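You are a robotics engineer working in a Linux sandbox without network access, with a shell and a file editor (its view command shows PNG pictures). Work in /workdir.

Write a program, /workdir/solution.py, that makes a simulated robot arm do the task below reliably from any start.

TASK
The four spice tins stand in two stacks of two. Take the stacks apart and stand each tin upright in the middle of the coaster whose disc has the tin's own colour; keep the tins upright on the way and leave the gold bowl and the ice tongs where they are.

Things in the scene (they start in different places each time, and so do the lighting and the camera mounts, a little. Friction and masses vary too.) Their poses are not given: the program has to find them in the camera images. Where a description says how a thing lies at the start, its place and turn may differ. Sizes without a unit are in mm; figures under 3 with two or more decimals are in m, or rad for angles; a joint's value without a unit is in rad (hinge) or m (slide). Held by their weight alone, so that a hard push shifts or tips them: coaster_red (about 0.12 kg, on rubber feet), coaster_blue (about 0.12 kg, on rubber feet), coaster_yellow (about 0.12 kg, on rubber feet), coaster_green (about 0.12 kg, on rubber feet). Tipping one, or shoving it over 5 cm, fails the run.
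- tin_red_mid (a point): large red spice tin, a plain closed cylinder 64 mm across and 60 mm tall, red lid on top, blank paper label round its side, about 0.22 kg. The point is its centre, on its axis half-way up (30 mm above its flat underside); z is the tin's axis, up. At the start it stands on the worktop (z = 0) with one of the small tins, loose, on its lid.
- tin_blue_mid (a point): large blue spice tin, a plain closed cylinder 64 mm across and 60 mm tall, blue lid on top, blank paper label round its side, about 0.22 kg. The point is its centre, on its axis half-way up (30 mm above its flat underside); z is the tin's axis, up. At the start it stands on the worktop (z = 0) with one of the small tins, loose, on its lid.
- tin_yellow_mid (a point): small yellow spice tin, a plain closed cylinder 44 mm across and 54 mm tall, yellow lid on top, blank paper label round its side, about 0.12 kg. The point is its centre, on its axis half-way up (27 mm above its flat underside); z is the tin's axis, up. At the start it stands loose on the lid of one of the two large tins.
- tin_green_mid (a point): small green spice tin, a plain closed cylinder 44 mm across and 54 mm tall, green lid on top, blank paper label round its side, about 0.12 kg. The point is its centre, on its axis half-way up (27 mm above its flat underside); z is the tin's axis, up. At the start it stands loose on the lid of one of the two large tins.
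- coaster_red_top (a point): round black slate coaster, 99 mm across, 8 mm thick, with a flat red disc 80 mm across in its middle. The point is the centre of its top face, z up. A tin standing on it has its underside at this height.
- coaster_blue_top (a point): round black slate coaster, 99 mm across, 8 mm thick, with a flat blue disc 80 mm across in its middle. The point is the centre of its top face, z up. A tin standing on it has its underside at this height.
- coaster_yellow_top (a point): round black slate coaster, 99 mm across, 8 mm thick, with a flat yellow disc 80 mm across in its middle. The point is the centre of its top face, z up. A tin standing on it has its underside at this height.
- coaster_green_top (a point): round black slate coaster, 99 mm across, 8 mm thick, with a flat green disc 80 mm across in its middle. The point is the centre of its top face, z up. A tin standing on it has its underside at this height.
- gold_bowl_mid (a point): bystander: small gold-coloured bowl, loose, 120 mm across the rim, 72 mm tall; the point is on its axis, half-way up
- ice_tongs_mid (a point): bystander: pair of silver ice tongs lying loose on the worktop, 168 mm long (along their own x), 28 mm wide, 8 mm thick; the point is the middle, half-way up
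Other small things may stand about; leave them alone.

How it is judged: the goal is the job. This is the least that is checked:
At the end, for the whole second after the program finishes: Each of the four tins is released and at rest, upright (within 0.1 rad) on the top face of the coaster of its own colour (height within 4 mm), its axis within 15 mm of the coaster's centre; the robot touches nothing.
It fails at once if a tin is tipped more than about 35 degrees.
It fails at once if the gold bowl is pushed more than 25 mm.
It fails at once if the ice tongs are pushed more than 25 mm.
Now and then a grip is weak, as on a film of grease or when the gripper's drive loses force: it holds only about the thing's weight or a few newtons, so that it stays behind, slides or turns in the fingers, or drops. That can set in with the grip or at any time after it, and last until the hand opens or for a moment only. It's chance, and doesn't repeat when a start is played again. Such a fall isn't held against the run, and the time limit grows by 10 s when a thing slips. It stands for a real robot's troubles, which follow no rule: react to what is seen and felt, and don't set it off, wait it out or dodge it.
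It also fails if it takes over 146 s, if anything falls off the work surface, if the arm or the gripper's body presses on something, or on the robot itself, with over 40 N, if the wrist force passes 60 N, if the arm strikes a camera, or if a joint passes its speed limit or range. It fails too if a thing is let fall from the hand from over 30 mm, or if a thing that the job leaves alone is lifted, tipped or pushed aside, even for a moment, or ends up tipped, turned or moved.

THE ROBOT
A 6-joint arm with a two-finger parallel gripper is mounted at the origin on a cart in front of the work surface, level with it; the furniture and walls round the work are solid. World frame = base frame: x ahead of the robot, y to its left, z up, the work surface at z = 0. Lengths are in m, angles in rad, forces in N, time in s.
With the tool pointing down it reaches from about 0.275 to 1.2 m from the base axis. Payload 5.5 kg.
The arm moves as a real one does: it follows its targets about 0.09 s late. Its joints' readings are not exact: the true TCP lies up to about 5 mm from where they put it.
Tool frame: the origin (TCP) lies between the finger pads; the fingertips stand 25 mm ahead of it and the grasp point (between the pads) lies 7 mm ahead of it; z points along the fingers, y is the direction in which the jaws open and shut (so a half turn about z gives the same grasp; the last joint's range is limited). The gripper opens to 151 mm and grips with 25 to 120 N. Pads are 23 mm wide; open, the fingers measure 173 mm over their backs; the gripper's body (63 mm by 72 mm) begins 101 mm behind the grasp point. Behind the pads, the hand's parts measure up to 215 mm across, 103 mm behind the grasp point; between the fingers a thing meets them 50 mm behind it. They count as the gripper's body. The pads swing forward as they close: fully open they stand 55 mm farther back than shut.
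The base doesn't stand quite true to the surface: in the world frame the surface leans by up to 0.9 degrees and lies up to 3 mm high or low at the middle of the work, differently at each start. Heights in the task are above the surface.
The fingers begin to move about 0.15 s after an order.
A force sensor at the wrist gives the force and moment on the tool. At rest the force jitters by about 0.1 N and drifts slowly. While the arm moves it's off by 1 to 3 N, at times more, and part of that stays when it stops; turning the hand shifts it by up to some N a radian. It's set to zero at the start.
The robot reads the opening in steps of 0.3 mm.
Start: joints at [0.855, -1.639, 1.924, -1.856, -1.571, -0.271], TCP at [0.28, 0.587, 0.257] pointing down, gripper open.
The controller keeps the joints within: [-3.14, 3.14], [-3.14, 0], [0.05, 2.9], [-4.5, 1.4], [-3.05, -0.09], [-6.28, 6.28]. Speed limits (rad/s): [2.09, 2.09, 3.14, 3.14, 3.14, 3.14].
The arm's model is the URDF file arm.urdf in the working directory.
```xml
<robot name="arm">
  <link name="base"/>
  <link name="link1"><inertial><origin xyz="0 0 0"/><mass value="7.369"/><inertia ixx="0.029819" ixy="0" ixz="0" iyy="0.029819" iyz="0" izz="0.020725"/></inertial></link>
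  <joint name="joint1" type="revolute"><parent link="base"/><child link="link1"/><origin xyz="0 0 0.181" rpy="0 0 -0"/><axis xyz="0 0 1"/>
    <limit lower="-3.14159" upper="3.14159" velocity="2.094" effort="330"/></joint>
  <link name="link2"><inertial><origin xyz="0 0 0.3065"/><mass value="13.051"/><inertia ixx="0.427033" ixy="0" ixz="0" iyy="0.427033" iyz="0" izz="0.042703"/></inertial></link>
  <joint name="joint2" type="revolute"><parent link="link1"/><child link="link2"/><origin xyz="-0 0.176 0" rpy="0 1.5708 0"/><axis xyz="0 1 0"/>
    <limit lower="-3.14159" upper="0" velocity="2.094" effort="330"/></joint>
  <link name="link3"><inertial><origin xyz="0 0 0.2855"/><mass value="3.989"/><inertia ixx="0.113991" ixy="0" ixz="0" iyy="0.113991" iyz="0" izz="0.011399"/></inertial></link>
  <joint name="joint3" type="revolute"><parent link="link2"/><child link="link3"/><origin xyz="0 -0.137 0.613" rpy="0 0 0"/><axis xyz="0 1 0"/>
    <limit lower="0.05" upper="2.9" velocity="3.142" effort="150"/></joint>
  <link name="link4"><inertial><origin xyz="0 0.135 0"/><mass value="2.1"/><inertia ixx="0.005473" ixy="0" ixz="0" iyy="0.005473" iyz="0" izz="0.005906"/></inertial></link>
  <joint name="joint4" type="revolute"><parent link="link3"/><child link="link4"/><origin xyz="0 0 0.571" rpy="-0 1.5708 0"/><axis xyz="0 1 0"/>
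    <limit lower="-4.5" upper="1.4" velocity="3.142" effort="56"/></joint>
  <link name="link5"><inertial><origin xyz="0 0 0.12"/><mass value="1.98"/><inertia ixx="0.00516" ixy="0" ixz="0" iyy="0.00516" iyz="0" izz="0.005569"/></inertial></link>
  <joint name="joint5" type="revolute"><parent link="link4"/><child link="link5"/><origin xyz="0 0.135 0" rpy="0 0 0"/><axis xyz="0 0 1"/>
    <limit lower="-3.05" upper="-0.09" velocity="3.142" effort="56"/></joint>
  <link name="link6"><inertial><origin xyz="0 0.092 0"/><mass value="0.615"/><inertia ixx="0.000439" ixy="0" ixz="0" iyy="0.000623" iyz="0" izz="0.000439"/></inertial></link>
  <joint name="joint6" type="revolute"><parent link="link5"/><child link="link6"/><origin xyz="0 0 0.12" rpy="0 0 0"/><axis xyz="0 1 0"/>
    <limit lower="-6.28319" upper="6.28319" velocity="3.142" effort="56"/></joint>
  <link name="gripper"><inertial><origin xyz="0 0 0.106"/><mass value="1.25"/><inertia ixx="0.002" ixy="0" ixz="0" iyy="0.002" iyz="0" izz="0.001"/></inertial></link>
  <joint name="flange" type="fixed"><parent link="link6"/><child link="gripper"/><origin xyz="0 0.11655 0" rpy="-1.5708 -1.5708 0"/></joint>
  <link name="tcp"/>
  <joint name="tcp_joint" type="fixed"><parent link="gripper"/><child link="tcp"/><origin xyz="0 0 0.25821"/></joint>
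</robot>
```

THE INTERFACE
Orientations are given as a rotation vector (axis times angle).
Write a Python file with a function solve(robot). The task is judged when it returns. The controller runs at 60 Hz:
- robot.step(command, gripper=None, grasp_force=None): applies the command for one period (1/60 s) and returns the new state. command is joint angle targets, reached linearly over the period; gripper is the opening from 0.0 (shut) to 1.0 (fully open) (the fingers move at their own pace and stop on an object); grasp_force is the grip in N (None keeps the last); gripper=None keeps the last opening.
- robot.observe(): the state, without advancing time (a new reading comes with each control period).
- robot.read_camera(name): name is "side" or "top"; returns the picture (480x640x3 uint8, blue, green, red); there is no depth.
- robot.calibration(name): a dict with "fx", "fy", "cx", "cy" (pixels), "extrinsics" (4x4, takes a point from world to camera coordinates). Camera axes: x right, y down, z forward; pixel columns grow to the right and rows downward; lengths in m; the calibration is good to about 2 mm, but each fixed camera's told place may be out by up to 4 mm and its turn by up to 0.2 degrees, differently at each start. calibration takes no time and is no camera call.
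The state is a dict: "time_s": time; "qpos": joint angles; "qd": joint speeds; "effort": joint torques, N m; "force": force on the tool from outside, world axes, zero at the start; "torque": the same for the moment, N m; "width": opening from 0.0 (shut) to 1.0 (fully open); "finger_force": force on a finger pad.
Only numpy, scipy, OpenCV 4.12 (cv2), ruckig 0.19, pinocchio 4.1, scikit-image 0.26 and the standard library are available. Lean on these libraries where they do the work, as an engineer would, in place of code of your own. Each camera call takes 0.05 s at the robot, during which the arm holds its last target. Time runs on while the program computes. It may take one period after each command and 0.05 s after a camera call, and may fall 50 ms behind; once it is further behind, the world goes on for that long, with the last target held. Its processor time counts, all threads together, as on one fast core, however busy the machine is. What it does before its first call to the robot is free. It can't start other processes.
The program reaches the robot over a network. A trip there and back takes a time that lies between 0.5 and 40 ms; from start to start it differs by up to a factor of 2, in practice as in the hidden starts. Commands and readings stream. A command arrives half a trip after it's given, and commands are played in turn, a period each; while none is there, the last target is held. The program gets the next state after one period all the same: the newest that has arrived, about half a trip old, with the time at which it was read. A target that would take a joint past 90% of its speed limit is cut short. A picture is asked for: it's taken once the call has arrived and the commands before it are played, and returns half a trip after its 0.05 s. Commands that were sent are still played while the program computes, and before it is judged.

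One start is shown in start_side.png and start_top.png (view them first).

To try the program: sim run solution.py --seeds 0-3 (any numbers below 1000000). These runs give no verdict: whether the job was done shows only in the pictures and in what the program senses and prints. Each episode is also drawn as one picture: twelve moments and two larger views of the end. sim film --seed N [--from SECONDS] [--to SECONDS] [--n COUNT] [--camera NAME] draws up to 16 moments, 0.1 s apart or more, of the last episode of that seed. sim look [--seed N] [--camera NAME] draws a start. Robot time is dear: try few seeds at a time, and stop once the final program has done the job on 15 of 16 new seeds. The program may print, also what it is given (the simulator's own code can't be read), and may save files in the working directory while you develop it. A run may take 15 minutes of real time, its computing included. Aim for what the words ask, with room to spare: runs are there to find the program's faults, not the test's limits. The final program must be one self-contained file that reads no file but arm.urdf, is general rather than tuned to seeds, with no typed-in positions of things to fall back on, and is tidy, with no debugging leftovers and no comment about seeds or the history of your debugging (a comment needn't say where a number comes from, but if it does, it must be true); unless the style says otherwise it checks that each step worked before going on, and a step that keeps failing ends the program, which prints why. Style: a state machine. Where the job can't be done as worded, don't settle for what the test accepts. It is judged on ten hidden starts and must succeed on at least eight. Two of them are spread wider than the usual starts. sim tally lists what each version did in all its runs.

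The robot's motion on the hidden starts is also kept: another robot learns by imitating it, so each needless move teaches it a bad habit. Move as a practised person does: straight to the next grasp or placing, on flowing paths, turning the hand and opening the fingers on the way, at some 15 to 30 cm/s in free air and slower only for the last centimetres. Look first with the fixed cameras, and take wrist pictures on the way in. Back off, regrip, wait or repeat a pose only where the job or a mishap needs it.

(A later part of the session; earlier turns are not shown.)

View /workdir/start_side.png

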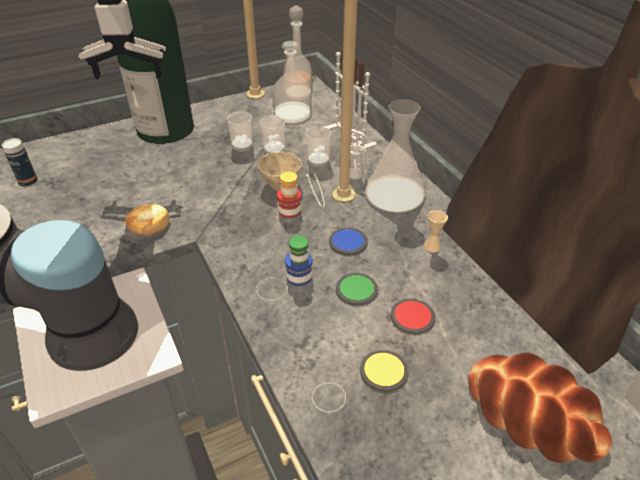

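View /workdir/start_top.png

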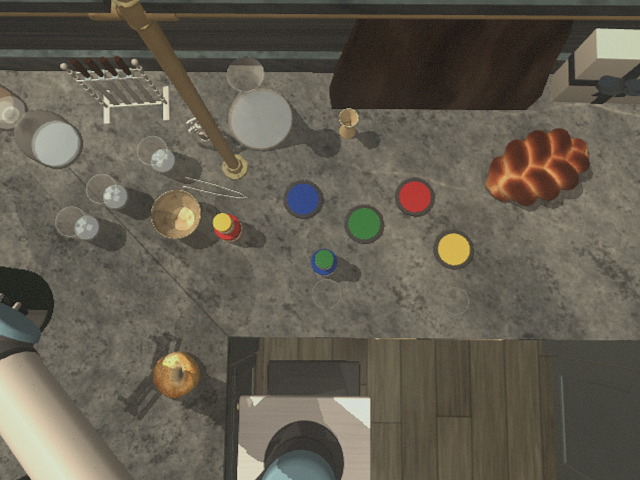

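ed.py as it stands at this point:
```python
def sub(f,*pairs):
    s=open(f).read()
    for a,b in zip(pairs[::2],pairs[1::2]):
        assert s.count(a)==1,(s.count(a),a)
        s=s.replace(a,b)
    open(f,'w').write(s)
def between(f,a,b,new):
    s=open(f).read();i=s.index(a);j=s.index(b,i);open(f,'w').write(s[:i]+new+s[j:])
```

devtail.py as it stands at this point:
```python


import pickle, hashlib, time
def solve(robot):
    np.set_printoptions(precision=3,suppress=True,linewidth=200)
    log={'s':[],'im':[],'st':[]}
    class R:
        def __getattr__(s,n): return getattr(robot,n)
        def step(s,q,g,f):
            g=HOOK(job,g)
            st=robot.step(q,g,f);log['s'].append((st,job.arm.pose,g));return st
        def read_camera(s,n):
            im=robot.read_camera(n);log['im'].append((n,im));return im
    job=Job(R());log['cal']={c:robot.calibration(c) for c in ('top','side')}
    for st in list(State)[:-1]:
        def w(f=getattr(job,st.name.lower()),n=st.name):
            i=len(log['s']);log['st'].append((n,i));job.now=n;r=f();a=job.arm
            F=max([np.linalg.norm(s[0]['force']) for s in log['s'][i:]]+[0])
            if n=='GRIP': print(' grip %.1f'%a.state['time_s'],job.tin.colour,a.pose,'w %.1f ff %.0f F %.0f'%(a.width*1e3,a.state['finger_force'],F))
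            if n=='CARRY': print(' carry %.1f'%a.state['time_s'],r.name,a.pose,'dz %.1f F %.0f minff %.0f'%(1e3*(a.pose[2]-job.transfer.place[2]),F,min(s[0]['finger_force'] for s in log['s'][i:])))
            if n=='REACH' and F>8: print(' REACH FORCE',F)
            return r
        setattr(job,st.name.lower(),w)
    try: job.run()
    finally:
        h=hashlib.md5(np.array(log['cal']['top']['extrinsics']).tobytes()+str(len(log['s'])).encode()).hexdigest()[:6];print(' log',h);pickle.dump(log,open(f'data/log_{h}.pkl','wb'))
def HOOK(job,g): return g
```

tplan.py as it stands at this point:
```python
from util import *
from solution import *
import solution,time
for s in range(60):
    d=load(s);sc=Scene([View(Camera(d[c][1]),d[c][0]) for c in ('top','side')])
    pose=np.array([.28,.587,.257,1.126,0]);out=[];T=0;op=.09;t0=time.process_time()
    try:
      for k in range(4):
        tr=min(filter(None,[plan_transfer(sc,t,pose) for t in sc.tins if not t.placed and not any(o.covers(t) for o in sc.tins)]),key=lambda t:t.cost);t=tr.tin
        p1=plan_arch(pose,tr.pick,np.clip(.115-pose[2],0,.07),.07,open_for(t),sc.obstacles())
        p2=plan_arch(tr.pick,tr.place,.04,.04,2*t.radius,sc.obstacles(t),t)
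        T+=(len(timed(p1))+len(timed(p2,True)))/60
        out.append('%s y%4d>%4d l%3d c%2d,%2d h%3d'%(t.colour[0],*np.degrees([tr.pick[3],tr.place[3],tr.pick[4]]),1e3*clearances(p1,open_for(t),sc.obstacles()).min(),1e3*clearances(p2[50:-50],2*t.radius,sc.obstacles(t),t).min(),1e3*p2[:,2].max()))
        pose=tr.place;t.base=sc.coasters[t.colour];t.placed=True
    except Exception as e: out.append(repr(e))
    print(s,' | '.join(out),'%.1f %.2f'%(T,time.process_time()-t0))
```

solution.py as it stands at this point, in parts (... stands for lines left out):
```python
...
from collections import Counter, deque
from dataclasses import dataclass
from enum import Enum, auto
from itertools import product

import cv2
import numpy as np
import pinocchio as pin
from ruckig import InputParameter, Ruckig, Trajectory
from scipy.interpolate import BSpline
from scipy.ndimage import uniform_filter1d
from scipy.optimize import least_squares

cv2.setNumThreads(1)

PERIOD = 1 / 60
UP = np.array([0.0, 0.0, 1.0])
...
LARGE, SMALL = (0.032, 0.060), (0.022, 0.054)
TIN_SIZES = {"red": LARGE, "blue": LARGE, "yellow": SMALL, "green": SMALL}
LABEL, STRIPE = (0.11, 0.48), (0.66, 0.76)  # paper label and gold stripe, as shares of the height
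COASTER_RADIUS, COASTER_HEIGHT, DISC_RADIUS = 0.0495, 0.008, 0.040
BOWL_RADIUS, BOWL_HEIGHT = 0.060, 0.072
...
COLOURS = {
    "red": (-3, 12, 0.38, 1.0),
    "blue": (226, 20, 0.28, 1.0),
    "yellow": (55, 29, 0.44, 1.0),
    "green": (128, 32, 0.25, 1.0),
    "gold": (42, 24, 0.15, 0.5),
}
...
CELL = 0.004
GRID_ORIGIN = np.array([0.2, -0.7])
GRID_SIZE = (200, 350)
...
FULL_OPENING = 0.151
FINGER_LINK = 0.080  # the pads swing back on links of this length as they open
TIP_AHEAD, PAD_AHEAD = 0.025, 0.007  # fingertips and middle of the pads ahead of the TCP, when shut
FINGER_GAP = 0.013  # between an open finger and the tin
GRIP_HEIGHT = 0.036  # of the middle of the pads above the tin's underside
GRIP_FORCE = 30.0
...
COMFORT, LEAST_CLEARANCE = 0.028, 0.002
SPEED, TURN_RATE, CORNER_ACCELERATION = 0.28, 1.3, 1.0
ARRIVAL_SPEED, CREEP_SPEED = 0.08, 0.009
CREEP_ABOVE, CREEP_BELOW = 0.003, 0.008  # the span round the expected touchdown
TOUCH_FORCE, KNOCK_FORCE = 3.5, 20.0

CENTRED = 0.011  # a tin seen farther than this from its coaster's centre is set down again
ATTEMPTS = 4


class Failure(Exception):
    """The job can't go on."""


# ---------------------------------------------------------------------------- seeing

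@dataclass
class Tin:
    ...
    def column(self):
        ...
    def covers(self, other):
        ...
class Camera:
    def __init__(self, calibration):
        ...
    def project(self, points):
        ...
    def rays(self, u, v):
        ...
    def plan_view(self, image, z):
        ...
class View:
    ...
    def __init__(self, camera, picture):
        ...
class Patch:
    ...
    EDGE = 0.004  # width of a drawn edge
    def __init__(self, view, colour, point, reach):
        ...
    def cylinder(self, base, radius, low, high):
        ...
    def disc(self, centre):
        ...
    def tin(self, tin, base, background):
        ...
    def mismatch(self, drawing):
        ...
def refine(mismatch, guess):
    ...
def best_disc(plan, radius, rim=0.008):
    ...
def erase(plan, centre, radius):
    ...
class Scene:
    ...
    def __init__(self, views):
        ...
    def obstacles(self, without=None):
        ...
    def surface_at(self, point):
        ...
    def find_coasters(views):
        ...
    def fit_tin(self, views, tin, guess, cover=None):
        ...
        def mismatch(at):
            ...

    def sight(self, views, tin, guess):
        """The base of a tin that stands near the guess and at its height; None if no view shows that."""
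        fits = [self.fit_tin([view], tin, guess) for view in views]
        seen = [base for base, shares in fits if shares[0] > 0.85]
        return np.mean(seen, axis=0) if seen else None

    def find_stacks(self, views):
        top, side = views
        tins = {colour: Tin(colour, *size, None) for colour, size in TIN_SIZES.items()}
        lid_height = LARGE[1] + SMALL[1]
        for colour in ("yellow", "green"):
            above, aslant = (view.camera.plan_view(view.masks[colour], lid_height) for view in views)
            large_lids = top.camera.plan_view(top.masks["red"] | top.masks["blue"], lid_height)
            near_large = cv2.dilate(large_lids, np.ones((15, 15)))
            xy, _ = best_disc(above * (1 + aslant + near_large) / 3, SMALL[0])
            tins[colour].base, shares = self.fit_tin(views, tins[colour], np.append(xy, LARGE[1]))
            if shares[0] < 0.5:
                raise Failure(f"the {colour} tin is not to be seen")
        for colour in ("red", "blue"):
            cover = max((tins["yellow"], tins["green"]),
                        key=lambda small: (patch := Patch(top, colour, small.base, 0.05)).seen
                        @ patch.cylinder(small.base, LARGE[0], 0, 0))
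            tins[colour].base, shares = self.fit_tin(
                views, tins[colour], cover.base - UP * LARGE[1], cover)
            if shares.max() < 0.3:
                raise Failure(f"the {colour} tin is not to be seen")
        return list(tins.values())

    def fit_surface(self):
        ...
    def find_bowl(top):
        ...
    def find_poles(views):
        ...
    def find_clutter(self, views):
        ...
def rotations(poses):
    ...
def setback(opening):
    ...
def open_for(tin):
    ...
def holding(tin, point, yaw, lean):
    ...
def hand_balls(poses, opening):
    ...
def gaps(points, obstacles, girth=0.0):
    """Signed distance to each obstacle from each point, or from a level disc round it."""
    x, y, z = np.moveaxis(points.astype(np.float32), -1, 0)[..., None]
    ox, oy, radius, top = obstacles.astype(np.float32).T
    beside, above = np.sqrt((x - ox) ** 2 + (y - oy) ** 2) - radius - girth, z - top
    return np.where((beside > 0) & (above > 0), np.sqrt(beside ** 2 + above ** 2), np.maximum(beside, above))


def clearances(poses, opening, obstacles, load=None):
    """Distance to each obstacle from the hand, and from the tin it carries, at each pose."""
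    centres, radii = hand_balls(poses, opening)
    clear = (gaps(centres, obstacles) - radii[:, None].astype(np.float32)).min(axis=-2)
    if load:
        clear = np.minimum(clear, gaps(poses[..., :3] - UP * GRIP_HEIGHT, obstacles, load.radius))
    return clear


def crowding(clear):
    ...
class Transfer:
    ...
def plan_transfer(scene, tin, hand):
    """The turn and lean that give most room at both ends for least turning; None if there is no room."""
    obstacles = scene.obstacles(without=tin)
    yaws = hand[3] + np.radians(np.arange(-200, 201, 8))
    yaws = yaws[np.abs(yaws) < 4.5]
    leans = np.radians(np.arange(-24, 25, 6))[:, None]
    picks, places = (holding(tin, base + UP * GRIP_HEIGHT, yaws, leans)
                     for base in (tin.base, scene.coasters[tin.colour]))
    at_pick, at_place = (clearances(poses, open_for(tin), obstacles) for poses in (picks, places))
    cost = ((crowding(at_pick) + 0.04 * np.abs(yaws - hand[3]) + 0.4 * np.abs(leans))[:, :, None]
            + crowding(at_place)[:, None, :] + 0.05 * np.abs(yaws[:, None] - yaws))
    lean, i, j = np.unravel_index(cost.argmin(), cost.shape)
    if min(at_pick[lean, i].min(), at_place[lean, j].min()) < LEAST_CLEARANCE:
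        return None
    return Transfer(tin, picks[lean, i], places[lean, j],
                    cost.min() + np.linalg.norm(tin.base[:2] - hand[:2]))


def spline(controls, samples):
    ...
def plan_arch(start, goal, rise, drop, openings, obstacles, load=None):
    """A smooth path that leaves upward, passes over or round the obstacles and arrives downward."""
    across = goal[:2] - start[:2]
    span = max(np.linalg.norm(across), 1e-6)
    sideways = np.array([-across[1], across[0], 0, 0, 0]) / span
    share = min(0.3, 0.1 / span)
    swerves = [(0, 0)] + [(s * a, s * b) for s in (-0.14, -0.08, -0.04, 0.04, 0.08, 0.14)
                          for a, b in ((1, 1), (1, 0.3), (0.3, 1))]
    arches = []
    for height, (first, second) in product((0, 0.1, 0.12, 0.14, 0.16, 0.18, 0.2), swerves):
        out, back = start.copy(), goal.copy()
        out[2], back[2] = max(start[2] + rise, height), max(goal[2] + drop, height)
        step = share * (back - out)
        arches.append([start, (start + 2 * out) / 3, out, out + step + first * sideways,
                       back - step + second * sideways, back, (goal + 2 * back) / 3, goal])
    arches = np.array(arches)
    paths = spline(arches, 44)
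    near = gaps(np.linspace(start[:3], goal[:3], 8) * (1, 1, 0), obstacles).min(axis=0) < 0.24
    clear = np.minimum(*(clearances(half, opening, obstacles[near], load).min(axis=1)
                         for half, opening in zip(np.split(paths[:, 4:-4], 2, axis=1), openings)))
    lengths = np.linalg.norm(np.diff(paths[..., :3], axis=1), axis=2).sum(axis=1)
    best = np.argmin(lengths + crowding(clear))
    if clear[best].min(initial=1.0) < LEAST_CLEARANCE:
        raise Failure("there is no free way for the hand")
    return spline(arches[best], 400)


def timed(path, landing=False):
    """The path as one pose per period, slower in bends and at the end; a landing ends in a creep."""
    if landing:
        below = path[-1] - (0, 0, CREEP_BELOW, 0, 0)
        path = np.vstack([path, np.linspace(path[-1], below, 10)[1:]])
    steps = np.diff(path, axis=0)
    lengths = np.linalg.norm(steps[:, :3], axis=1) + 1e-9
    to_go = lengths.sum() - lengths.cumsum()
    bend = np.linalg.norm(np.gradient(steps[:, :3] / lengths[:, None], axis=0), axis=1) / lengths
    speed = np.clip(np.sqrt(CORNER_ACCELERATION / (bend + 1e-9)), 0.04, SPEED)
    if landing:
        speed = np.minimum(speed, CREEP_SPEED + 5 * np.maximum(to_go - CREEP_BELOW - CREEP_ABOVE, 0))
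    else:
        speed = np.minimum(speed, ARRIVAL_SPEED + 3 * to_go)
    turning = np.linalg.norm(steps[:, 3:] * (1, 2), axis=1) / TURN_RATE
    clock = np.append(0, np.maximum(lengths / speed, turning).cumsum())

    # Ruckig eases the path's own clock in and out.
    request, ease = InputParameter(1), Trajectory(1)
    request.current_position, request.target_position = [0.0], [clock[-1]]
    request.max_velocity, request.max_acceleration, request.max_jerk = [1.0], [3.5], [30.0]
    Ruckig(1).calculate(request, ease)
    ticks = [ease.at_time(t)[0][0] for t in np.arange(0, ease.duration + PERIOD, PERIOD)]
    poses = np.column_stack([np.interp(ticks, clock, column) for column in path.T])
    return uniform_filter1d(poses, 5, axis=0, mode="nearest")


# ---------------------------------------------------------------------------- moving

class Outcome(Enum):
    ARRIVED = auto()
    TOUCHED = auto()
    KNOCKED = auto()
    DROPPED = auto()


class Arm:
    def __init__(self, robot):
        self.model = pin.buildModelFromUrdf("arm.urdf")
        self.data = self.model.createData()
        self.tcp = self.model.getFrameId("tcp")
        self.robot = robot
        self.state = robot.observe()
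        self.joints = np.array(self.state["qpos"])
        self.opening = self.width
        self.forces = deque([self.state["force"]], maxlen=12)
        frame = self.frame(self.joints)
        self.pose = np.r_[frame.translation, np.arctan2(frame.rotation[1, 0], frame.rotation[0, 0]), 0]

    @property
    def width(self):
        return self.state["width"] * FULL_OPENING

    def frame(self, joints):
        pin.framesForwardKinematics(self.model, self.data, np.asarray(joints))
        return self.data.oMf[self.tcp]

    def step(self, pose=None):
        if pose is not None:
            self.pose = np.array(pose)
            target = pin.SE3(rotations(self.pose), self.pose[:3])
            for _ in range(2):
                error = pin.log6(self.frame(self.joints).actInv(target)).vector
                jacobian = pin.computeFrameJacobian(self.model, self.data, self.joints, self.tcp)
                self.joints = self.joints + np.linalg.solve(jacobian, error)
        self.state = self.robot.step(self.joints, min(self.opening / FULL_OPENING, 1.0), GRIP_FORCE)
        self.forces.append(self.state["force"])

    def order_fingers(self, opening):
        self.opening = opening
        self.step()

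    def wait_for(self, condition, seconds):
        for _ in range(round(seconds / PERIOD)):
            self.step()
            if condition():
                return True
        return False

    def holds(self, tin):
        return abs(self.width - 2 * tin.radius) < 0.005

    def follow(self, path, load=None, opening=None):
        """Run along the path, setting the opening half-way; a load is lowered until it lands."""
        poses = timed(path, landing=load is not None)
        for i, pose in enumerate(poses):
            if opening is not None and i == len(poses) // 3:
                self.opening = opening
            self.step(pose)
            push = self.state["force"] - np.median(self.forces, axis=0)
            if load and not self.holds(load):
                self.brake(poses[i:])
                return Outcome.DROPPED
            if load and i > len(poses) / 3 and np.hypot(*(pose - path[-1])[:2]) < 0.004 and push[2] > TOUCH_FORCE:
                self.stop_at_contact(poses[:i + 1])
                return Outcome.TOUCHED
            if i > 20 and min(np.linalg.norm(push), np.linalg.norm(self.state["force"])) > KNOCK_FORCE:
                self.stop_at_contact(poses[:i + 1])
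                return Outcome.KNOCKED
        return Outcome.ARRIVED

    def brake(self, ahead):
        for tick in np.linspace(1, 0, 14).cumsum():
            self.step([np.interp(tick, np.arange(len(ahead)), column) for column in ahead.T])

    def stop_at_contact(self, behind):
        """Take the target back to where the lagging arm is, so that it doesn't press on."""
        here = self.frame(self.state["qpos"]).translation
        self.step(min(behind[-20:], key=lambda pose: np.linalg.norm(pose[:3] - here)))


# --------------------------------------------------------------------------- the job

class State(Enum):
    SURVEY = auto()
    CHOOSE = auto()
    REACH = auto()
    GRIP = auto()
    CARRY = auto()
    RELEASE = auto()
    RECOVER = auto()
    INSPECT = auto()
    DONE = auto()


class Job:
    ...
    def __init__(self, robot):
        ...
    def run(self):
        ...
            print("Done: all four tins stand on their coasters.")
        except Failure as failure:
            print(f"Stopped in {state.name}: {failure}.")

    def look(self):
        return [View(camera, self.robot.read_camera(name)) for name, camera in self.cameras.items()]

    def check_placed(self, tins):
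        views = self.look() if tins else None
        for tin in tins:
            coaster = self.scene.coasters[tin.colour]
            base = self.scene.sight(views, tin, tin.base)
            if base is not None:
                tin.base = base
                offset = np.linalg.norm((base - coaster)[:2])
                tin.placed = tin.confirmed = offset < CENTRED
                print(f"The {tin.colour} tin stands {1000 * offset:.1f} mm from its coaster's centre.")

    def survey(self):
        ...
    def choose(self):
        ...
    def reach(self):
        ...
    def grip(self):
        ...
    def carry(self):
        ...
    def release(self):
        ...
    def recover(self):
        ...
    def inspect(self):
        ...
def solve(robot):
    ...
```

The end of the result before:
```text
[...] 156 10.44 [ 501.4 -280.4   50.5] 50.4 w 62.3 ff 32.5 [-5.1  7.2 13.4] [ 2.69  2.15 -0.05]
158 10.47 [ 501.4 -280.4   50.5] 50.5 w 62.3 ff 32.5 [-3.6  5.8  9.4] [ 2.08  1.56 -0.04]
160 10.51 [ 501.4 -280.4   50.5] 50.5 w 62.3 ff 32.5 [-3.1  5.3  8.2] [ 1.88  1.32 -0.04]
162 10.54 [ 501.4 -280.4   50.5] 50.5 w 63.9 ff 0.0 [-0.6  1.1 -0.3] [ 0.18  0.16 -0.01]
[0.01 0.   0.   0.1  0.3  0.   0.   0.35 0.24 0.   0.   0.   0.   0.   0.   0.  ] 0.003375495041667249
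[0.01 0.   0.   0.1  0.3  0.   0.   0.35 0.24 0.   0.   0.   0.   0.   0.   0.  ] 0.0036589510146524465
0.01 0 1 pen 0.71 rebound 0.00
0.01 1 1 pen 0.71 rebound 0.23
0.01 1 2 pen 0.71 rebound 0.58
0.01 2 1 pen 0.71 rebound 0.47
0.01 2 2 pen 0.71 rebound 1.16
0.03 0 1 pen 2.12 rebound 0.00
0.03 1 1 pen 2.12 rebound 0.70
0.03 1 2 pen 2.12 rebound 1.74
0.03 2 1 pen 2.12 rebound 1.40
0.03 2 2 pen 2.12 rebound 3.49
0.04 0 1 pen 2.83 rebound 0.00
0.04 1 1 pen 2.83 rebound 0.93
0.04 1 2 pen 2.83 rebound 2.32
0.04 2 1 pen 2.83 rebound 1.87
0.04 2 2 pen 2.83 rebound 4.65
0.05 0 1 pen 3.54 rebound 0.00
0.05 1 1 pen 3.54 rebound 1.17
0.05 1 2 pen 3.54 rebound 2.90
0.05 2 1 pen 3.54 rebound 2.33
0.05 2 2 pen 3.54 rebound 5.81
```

```bash
cd /workdir; python3 - <<'E'
from ed import *
f='solution.py'
between(f,"# Motion.","class Failure",'''# Planning.
COMFORT, LEAST_CLEARANCE = 0.028, 0.002  # the room wanted round the hand, and the least accepted
HANG = 0.025  # extra room under a carried tin, which may slide down in the fingers
LIFT = 0.06  # a carried tin rises and comes down by at least this much
HOVER = 0.075  # as does the open hand
CEILING = 0.2  # for the TCP, which keeps the wrist under the overhead rail

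# Moving.
SPEED, TURN_RATE, ACCELERATION = 0.28, 1.3, 0.9
ARRIVAL_SPEED = 0.08
LANDING_SPEED, LANDING_SPAN = 0.04, 0.033  # a tin that has slid unnoticed lands within this span
WARY_SPEED, WARY_SPAN = 0.02, 0.044  # the same once a slip has been felt
CREEP_SPEED, CREEP_ABOVE, CREEP_BELOW = 0.01, 0.004, 0.008  # round the expected touchdown
TOUCH_FORCE, KNOCK_FORCE = 3.5, 20.0
SLIP_FORCE = 1.5  # a change of the pad force that tells of a slip

CENTRED = 0.011  # a tin seen farther than this from its coaster's centre is set down again
ATTEMPTS = 5


''')
sub(f,"""        clear = np.minimum(clear, gaps(poses[..., :3] - UP * GRIP_HEIGHT, obstacles, load.radius))
""","","    if load:\n    return clear\n","",
"    clear = (gaps(centres","    return (gaps(centres",
"def clearances(poses, opening, obstacles, load=None):","def clearances(poses, opening, obstacles):",
"from the hand, and from the tin it carries, at","from the hand at",
"0.18, 0.2), swerves","0.18, CEILING), swerves",
"out[2], back[2] = max(start[2] + rise, height), max(goal[2] + drop, height)",
"out[2] = max(start[2], min(start[2] + rise, CEILING), height)\n        back[2] = max(goal[2] + drop, height)")
between(f,"    near = gaps(","    if clear[best]",'''    obstacles = obstacles[gaps(paths[0, :, :3] * (1, 1, 0), obstacles).min(axis=0) < 0.24]
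    middles = paths[:, 4:-4]
    clear = np.minimum(*(clearances(half, opening, obstacles).min(axis=1)
                         for half, opening in zip(np.split(middles, 2, axis=1), openings)))
    lengths = np.linalg.norm(np.diff(paths[..., :3], axis=1), axis=2)
    if load:
        supports = gaps(np.array([start[:3], goal[:3]]) - UP, obstacles, load.radius).min(axis=0) < 0
        raised = obstacles + np.outer(~supports, (0, 0, 0, HANG))
        clear = np.minimum(clear, gaps(middles[..., :3] - UP * GRIP_HEIGHT, raised, load.radius).min(axis=1))
        # A tin is better carried round the bowl and the other tins than over them.
        tall = obstacles[~supports & (obstacles[:, 3] > 0.03)]
        lengths *= 1 + 1.5 * (gaps(paths[:, 1:, :3] - UP, tall, load.radius) < 0).any(axis=2)
    best = np.argmin(lengths.sum(axis=1) + crowding(clear))
''')
between(f,"    speed = np.clip(","    turning =",'''    speed = np.clip(np.sqrt(ACCELERATION / (bend + 1e-9)), 0.04, SPEED)
    if landing:
        speed = np.minimum(speed, slowing(to_go, LANDING_SPEED, CREEP_BELOW + LANDING_SPAN))
        speed = np.minimum(speed, slowing(to_go, CREEP_SPEED, CREEP_BELOW + CREEP_ABOVE))
    else:
        speed = np.minimum(speed, slowing(to_go, ARRIVAL_SPEED, 0.02))
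    energy = 2 * ACCELERATION * to_go
    speeding_up = np.minimum.accumulate(speed ** 2 + energy) - energy
    slowing_down = np.minimum.accumulate((speed ** 2 - energy)[::-1])[::-1] + energy
    speed = np.sqrt(np.minimum(speeding_up, slowing_down))
''')
sub(f,"def timed(",'''def slowing(to_go, speed, span):
    """A speed limit that tapers to the given speed for the last span of the way."""
    return speed + 8 * np.maximum(to_go - span, 0)


def timed(''')
between(f,"    def follow(","    def stop_at_contact",'''    def follow(self, path, load=None, opening=None):
        """Run along the path, setting the opening on the way; a load is lowered until it lands."""
        poses = timed(path, landing=load is not None)
        last = len(poses) - 1
        pose_at = make_interp_spline(np.arange(len(poses)), poses, k=1)
        speeds = np.linalg.norm(np.gradient(poses[:, :3], axis=0), axis=1) / PERIOD + 1e-9
        tick, slipped = 0.0, False
        while tick < last:
            if opening is not None and tick > last / 3:
                self.opening = opening
            squeeze = self.state["finger_force"]
            self.step(pose_at(tick))
            push = self.state["force"] - np.median(self.forces, axis=0)
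            to_goal = (self.pose - path[-1])[:3]
            under_way = tick > 12
            if load and not self.holds(load):
                self.brake(pose_at(np.minimum(tick + np.linspace(1, 0, 14).cumsum(), last)))
                return Outcome.DROPPED
            if load and under_way and np.linalg.norm(to_goal[:2]) < 0.008 and push[2] > TOUCH_FORCE:
                self.stop_at_contact()
                return Outcome.TOUCHED
            if under_way and np.linalg.norm(self.state["force"]) > KNOCK_FORCE:
                self.stop_at_contact()
                return Outcome.KNOCKED
            if load and under_way and abs(self.state["finger_force"] - squeeze) > SLIP_FORCE:
                slipped = True
            limit = slowing(np.linalg.norm(to_goal), WARY_SPEED, WARY_SPAN) if slipped else np.inf
            tick += min(1.0, limit / speeds[int(tick)])
        return Outcome.ARRIVED

    def brake(self, poses):
        """Come to rest along the poses, but rising clear of what has left the fingers."""
        level = max(self.pose[2], self.frame(self.state["qpos"]).translation[2])
        poses[:, 2] = np.maximum(poses[:, 2], level + 0.012 * np.sin(np.linspace(0.1, np.pi / 2, len(poses))))
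        for pose in poses:
            self.step(pose)

''')
between(f,"    def stop_at_contact","\n\n# -------",'''    def stop_at_contact(self):
        """Take the target back to where the lagging arm is, so that it doesn't press on."""
        self.step(np.append(self.frame(self.state["qpos"]).translation, self.pose[3:]))
''')
sub(f,"import BSpline","import BSpline, make_interp_spline","    RECOVER = auto()\n","    RECOVER = auto()\n    SEARCH = auto()\n",
"    def find_stacks",'''    def search(self, views, tin):
        """The base of a tin that may stand anywhere; None unless both views show it."""
        top, side = views
        coaster = self.coasters[tin.colour]
        guesses = [coaster + (dx, dy, 0) for dx, dy in product((-0.02, 0.02), repeat=2)]
        for height in (0, LARGE[1]):
            above, aslant = (view.camera.plan_view(view.masks[tin.colour], height + tin.height) for view in views)
            xy, _ = best_disc(above * aslant, tin.radius)
            guesses.append(np.append(xy, self.surface_at(xy) + height))
        base, shares = max((self.fit_tin(views, tin, guess) for guess in guesses), key=lambda fit: fit[1].sum())
        base, shares = self.fit_tin(views, tin, base)
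        print(base, shares)
        # From above, a tin doesn't show against its own coaster.
        on_coaster = np.linalg.norm(base - coaster) < DISC_RADIUS
        return base if shares[1] > 0.7 and (shares[0] > 0.7 or on_coaster) else None

    def find_stacks''')
between(f,"    def check_placed","def solve",'''    def count_attempt(self, step):
        self.attempts[step] += 1
        if self.attempts[step] > ATTEMPTS:
            raise Failure(f"{step} failed {ATTEMPTS} times")

    def note(self, tin, base):
        """Record where a tin has been seen."""
        offset = np.linalg.norm((base - self.scene.coasters[tin.colour])[:2])
        tin.base = base
        tin.placed = tin.confirmed = offset < CENTRED
        print(f"The {tin.colour} tin stands {1000 * offset:.1f} mm from its coaster's centre.")

    def check_placed(self, tins):
        views = self.look() if tins else None
        for tin in tins:
            base = self.scene.sight(views, tin, tin.base)
            if base is not None:
                self.note(tin, base)

    def open_fingers(self, width):
        """Order the fingers open, and wait until they have passed the width."""
        self.arm.order_fingers(open_for(self.tin))
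        if not self.arm.wait_for(lambda: self.arm.width > width, 2.0):
            raise Failure("the fingers don't open")

    def survey(self):
        self.scene = Scene(self.look())
        return State.CHOOSE

    def choose(self):
        tins = self.scene.tins
        waiting = [tin for tin in tins if not tin.placed]
        if not waiting:
            return State.INSPECT
        transfers = [plan_transfer(self.scene, tin, self.arm.pose) for tin in waiting
                     if not any(other.covers(tin) for other in tins)]
        if not any(transfers):
            raise Failure("there is no room for the hand at any remaining tin")
        self.transfer = min(filter(None, transfers), key=lambda transfer: transfer.cost)
        self.tin = self.transfer.tin
        return State.REACH

    def reach(self):
        arm, tin, pick = self.arm, self.tin, self.transfer.pick
        self.count_attempt(f"fetching the {tin.colour} tin")
        if np.linalg.norm((pick - arm.pose)[:2]) < FINGER_GAP / 2 and np.allclose(pick[3:], arm.pose[3:], atol=0.1):
            path = np.linspace(arm.pose, pick, 50)
        else:
            rise = np.clip(GRIP_HEIGHT + COASTER_HEIGHT + HOVER - arm.pose[2], 0, HOVER)
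            path = plan_arch(arm.pose, pick, rise, HOVER, (arm.opening, open_for(tin)), self.scene.obstacles())
        if arm.follow(path, opening=open_for(tin)) is Outcome.ARRIVED:
            return State.GRIP
        print(f"The hand met something on the way to the {tin.colour} tin.")
        return State.SEARCH

    def grip(self):
        arm, tin = self.arm, self.tin
        self.count_attempt(f"gripping the {tin.colour} tin")
        arm.order_fingers(0.0)
        self.check_placed([other for other in self.scene.tins if other.placed and not other.confirmed])
        if arm.wait_for(lambda: arm.holds(tin) and arm.state["finger_force"] > 0.8 * GRIP_FORCE, 0.7):
            return State.CARRY
        print(f"No firm grip on the {tin.colour} tin.")
        between_fingers = arm.holds(tin)
        self.open_fingers(open_for(tin) - 0.003)
        return State.GRIP if between_fingers else State.SEARCH

    def carry(self):
        arm, tin = self.arm, self.tin
        self.count_attempt(f"carrying the {tin.colour} tin")
        path = plan_arch(arm.pose, self.transfer.place, LIFT, LIFT, [2 * tin.radius] * 2,
                         self.scene.obstacles(without=tin), load=tin)
        outcome = arm.follow(path, load=tin)
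        if outcome is Outcome.DROPPED:
            print(f"The {tin.colour} tin has slipped out of the fingers.")
            return State.RECOVER
        if outcome is Outcome.KNOCKED:
            print(f"The {tin.colour} tin met something on the way.")
            return State.CARRY
        if outcome is Outcome.ARRIVED:
            print(f"The {tin.colour} tin is down, but its landing was not felt.")
        return State.RELEASE

    def release(self):
        tin = self.tin
        self.open_fingers(2 * tin.radius + 0.006)
        tin.base, tin.placed = self.scene.coasters[tin.colour].copy(), True
        return State.CHOOSE

    def recover(self):
        """See, without moving, whether the lost tin has stayed behind or landed on its coaster."""
        tin = self.tin
        self.arm.order_fingers(open_for(tin))
        self.open_fingers(open_for(tin) - 0.003)
        views = self.look()
        for place in (tin.base, self.scene.coasters[tin.colour]):
            base = self.scene.sight(views, tin, place)
            if base is not None and np.linalg.norm(base - place) < 0.008:
                self.note(tin, base)
                return State.CHOOSE
        return State.SEARCH

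    def search(self):
        """Draw the arm back and to the left, out of both cameras' way, and look for the tin."""
        arm, tin = self.arm, self.tin
        self.count_attempt(f"finding the {tin.colour} tin upright")
        aside = np.r_[0.35, min(arm.pose[1] + 0.2, 0.42), 0.17, arm.pose[3:]]
        arm.follow(plan_arch(arm.pose, aside, HOVER, 0, [arm.opening] * 2, self.scene.obstacles(without=tin)))
        base = self.scene.search(self.look(), tin)
        if base is None:
            return State.SEARCH
        self.note(tin, base)
        return State.CHOOSE

    def inspect(self):
        """Lift the hand clear of the last tin and look at all four."""
        arm, tins = self.arm, self.scene.tins
        lift = GRIP_HEIGHT + COASTER_HEIGHT + HOVER - arm.pose[2]
        if lift > 0.005:
            arm.follow(np.linspace(arm.pose, arm.pose + (0, 0, lift, 0, 0), 50))
        self.check_placed(tins)
        if not all(tin.placed for tin in tins):
            return State.CHOOSE
        self.tin = next((tin for tin in tins if not tin.confirmed), None)
        return State.SEARCH if self.tin else State.DONE


''')
sub(f,"""        self.arm.order_fingers(open_for(tin))
        self.open""","        self.open",
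"""    obstacles = scene.obstacles(without=tin)
    yaws""","""    obstacles = scene.obstacles(without=tin)
    if gaps(scene.coasters[tin.colour] + UP * 0.02, obstacles, tin.radius).min() < LEAST_CLEARANCE:
        return None
    yaws""")
sub('devtail.py',"'dz %.1f F %.0f minff %.0f'%(","'slope %.1f dz %.1f F %.0f minff %.0f'%(1e3*(job.scene.surface_at(job.transfer.place)-job.scene.surface_at(job.transfer.pick)),")
sub('tplan.py',"np.clip(.115-pose[2],0,.07),.07,open_for(t)","np.clip(.119-pose[2],0,HOVER),HOVER,(op,open_for(t))",".04,.04,2*t.radius,","LIFT,LIFT,[2*t.radius]*2,",
"clearances(p1,open_for(t),sc.obstacles()).min()","min(clearances(p1[:200],op,sc.obstacles()).min(),clearances(p1[200:],open_for(t),sc.obstacles()).min())","p2[50:-50],2*t.radius,sc.obstacles(t),t)","p2,2*t.radius,sc.obstacles(t))","op=.09","op=.151","pose=tr.place;","pose=tr.place;op=open_for(t);")
E
OPENBLAS_NUM_THREADS=1 python3 tplan.py | awk 'NR%3==0 || /Fail|Error/'; cat solution.py devtail.py > dev.py; sim run dev.py --seeds 0-3
```

```text
2 g y  64>  64 l  0 c13,16 h166 | y y  64>  64 l  0 c13,16 h159 | b y  32>  32 l  0 c13,17 h101 | r y  32>  32 l  0 c13,16 h105 30.9 0.21
5 g y  64>  64 l  0 c13,16 h164 | y y  72>  72 l  0 c13,17 h157 | r y  88>  88 l  0 c13,17 h108 | b y  88>  88 l  0 c13,16 h160 28.4 0.20
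8 y y  40>  40 l  0 c13,16 h153 | g y  40>  40 l  0 c13,16 h153 | b y  40>  40 l  0 c13,17 h102 | r y  24>  24 l  0 c13,16 h104 28.0 0.19
11 y y  64>  64 l  0 c13,16 h157 | g y  64>  64 l  0 c13,16 h155 | r y  64>  64 l  0 c13,17 h102 | b y  32>  32 l  0 c13,17 h103 27.6 0.21
14 g y  64>  64 l  0 c13,16 h159 | y y  64>  64 l  0 c13,17 h155 | r y  80>  80 l  0 c13,17 h103 | b y  80>  80 l  0 c13,16 h104 27.6 0.20
17 y y  64>  64 l  0 c13,16 h163 | g y  64>  64 l  0 c13,17 h156 | b y  48>  48 l  0 c13,17 h103 | r y  64>  64 l  0 c13,17 h160 29.8 0.18
20 g y  64>  64 l  0 c13,16 h158 | y y  64>  64 l  0 c13,16 h155 | r y  64>  64 l  0 c13,17 h103 | b y  64>  64 l  0 c13,17 h106 27.6 0.19
23 g y  64>  64 l  0 c13,16 h158 | y y  64>  64 l  0 c13,17 h155 | b y  64>  64 l  0 c13,17 h104 | r y  64>  64 l  0 c13,17 h102 27.5 0.21
26 g y  64>  64 l  0 c13,16 h159 | y y  32>  32 l  0 c13,17 h155 | b y   8>   8 l  0 c13,17 h104 | r y   8>   8 l  0 c13,17 h160 28.8 0.20
29 y y  64>  64 l  0 c13,16 h161 | g y  64>  64 l  0 c13,16 h156 | r y  96>  96 l  0 c13,16 h104 | b y  96>  96 l  0 c13,17 h160 30.8 0.21
32 g y  64>  64 l  0 c13,17 h158 | y y  64>  64 l  0 c13,16 h158 | r y   0>   0 l  0 c13,16 h104 | b y   0>   0 l  0 c13,17 h160 30.3 0.20
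35 g y  64>  64 l  0 c13,16 h156 | y y  64>  64 l  0 c13,16 h154 | r y  64>  64 l  0 c13,17 h102 | b y  64>  64 l  0 c13,17 h103 26.1 0.19
38 y y  64>  64 l  0 c13,16 h157 | g y  64>  64 l  0 c13,17 h154 | b y  64>  64 l  0 c13,17 h102 | r y  48>  48 l  0 c13,16 h104 27.1 0.18
41 y y  64>  64 l  0 c13,16 h155 | b y  32>  32 l  0 c13,17 h102 | g y  32>  32 l  0 c13,16 h155 | r y  32>  32 l  0 c13,17 h103 26.4 0.18
44 g y  64>  64 l  0 c13,16 h160 | y y  64>  64 l  0 c13,16 h157 | b y  64>  64 l  0 c13,16 h103 | r y  80>  80 l  0 c13,17 h105 30.0 0.22
47 y y  64>  64 l  0 c13,16 h160 | g y  64>  64 l  0 c13,16 h156 | b y  64>  64 l  0 c13,17 h104 | r y  64>  64 l  0 c13,17 h160 29.4 0.21
50 y y  64>  64 l  0 c13,16 h160 | g y  64>  64 l  0 c13,16 h155 | b y  64>  64 l  0 c13,17 h103 | r y  64>  64 l  0 c13,17 h104 28.6 0.21
53 y y  64>  64 l  0 c13,17 h156 | b y  64>  64 l  0 c13,16 h103 | g y  64>  64 l  0 c13,16 h156 | r y  80>  80 l  6 c13,16 h160 29.5 0.20
56 y y  64>  64 l  0 c13,16 h158 | r y  56>  56 l  0 c13,16 h103 | g y  56>  56 l  0 c13,16 h156 | b y  56>  56 l  0 c13,16 h105 28.5 0.20
59 y y  64>  64 l  0 c13,16 h156 | b y  64>  64 l  0 c13,17 h103 | g y  64>  64 l  0 c13,16 h154 | r y  64>  64 l  0 c13,17 h102 24.9 0.18
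seed 0: ran (28.37 s, 0.13 s of it while the program computed)
  peaks (forces smoothed over 0.04 s; joint_speed as a share of its limit): {'wrist_N': 16.45, 'joint_speed': 0.27}
  printed:
     grip 3.5 yellow [0.515 0.14  0.104 1.126 0.   ] w 42.6 ff 28 F 6
     carry 7.5 RELEASE [ 0.541 -0.385  0.048  1.126  0.   ] slope -4.1 dz 0.3 F 7 minff 30
    The yellow tin stands 2.1 mm from its coaster's centre.
     grip 10.7 green [ 0.458 -0.043  0.103  1.126  0.   ] w 42.9 ff 29 F 7
     carry 13.6 RELEASE [0.689 0.052 0.052 1.126 0.   ] slope -1.4 dz 2.6 F 8 minff 30
    The green tin stands 1.6 mm from its coaster's centre.
     grip 16.2 red [0.512 0.14  0.04  1.126 0.   ] w 62.9 ff 27 F 21
     carry 19.8 RELEASE [ 0.635 -0.29   0.046  1.126  0.   ] slope -4.3 dz 1.8 F 17 minff 29
    The red tin stands 1.8 mm from its coaster's centre.
     grip 22.9 blue [ 0.458 -0.039  0.04   1.126  0.   ] w 62.3 ff 29 F 20
     carry 25.8 RELEASE [ 0.487 -0.253  0.047  1.126  0.   ] slope -1.9 dz 1.0 F 16 minff 29
    The red tin stands 1.8 mm from its coaster's centre.
    The blue tin stands 2.7 mm from its coaster's centre.
    The yellow tin stands 2.1 mm from its coaster's centre.
    Done: all four tins stand on their coasters.
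     log 8d8f24
seed 1: ran (30.14 s, 0.12 s of it while the program computed)
  peaks (forces smoothed over 0.04 s; joint_speed as a share of its limit): {'wrist_N': 16.29, 'joint_speed': 0.37}
  printed:
     grip 3.4 green [0.428 0.138 0.103 1.126 0.   ] w 42.9 ff 30 F 8
     carry 8.4 RELEASE [ 0.56  -0.068  0.041  1.126  0.   ] slope -2.5 dz -6.7 F 12 minff 19
    The green tin stands 4.8 mm from its coaster's centre.
     grip 11.1 yellow [0.65  0.055 0.099 1.126 0.   ] w 42.6 ff 27 F 8
     carry 14.4 RELEASE [ 0.445 -0.209  0.05   1.126  0.   ] slope 2.0 dz 1.1 F 9 minff 30
    The yellow tin stands 4.5 mm from its coaster's centre.
     grip 17.5 blue [0.651 0.055 0.036 1.126 0.   ] w 62.6 ff 26 F 20
     carry 20.4 RELEASE [ 0.661 -0.202  0.045  1.126  0.   ] slope -1.0 dz 2.3 F 15 minff 29
    The blue tin stands 5.8 mm from its coaster's centre.
     grip 23.8 red [0.43  0.139 0.039 1.126 0.   ] w 62.6 ff 25 F 21
     carry 27.5 RELEASE [ 0.41  -0.401  0.049  1.126  0.   ] slope -1.5 dz 3.2 F 17 minff 29
    The red tin stands 6.7 mm from its coaster's centre.
    The blue tin stands 5.8 mm from its coaster's centre.
    The yellow tin stands 2.6 mm from its coaster's centre.
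    Done: all four tins stand on their coasters.
     log 7da459
seed 2: ran (31.14 s, 0.14 s of it while the program computed)
  peaks (forces smoothed over 0.04 s; joint_speed as a share of its limit): {'wrist_N': 13.48, 'joint_speed': 0.28}
  printed:
     grip 3.3 green [0.594 0.285 0.108 1.126 0.   ] w 42.6 ff 27 F 9
     carry 6.5 RELEASE [ 0.582 -0.01   0.054  1.126  0.   ] slope -4.3 dz 1.8 F 8 minff 30
    The green tin stands 4.7 mm from its coaster's centre.
     grip 9.1 yellow [0.519 0.134 0.106 1.126 0.   ] w 42.6 ff 28 F 11
     carry 12.9 RELEASE [ 0.595 -0.382  0.049  1.126  0.   ] slope -7.0 dz 2.7 F 9 minff 30
     grip 16.6 blue [0.52  0.134 0.042 0.568 0.   ] w 62.9 ff 29 F 20
     carry 20.4 RELEASE [ 0.436 -0.404  0.045  0.568  0.   ] slope -8.1 dz 3.4 F 14 minff 29
    The blue tin stands 6.1 mm from its coaster's centre.
     grip 24.9 red [0.596 0.289 0.045 0.568 0.   ] w 62.6 ff 25 F 20
     carry 28.5 RELEASE [ 0.602 -0.147  0.049  0.568  0.   ] slope -6.2 dz 2.5 F 11 minff 31
    The red tin stands 6.0 mm from its coaster's centre.
    The blue tin stands 6.1 mm from its coaster's centre.
    The yellow tin stands 3.4 mm from its coaster's centre.
    The green tin stands 4.6 mm from its coaster's centre.
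    Done: all four tins stand on their coasters.
     log 73a42d
seed 3: ran (26.5 s, 0.12 s of it while the program computed)
  peaks (forces smoothed over 0.04 s; joint_speed as a share of its limit): {'wrist_N': 13.33, 'joint_speed': 0.3}
  printed:
     grip 3.7 green [0.555 0.117 0.101 1.126 0.   ] w 42.6 ff 26 F 8
     carry 6.8 RELEASE [ 0.655 -0.151  0.05   1.126  0.   ] slope 0.0 dz 0.9 F 9 minff 30
    The green tin stands 3.6 mm from its coaster's centre.
     grip 9.4 yellow [ 0.532 -0.035  0.101  1.126  0.   ] w 42.9 ff 29 F 8
     carry 12.0 RELEASE [0.687 0.022 0.052 1.126 0.   ] slope 1.0 dz 2.2 F 10 minff 30
    The yellow tin stands 2.0 mm from its coaster's centre.
     grip 14.6 red [ 0.534 -0.032  0.037  1.126  0.   ] w 62.9 ff 28 F 22
     carry 16.9 RELEASE [ 0.445 -0.148  0.048  1.126  0.   ] slope -0.7 dz 3.9 F 14 minff 29
    The red tin stands 3.7 mm from its coaster's centre.
     grip 19.9 blue [0.556 0.119 0.037 1.126 0.   ] w 62.6 ff 29 F 15
     carry 23.9 RELEASE [ 0.455 -0.353  0.043  1.126  0.   ] slope -1.5 dz -1.1 F 11 minff 30
    The red tin stands 3.7 mm from its coaster's centre.
    The blue tin stands 4.3 mm from its coaster's centre.
    Done: all four tins stand on their coasters.
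     log b8801d
seed 0 drawn, picture: /workdir/pics/film_17_0.png
seed 1 drawn, picture: /workdir/pics/film_17_1.png
seed 2 drawn, picture: /workdir/pics/film_17_2.png
seed 3 drawn, picture: /workdir/pics/film_17_3.png
4 run
```

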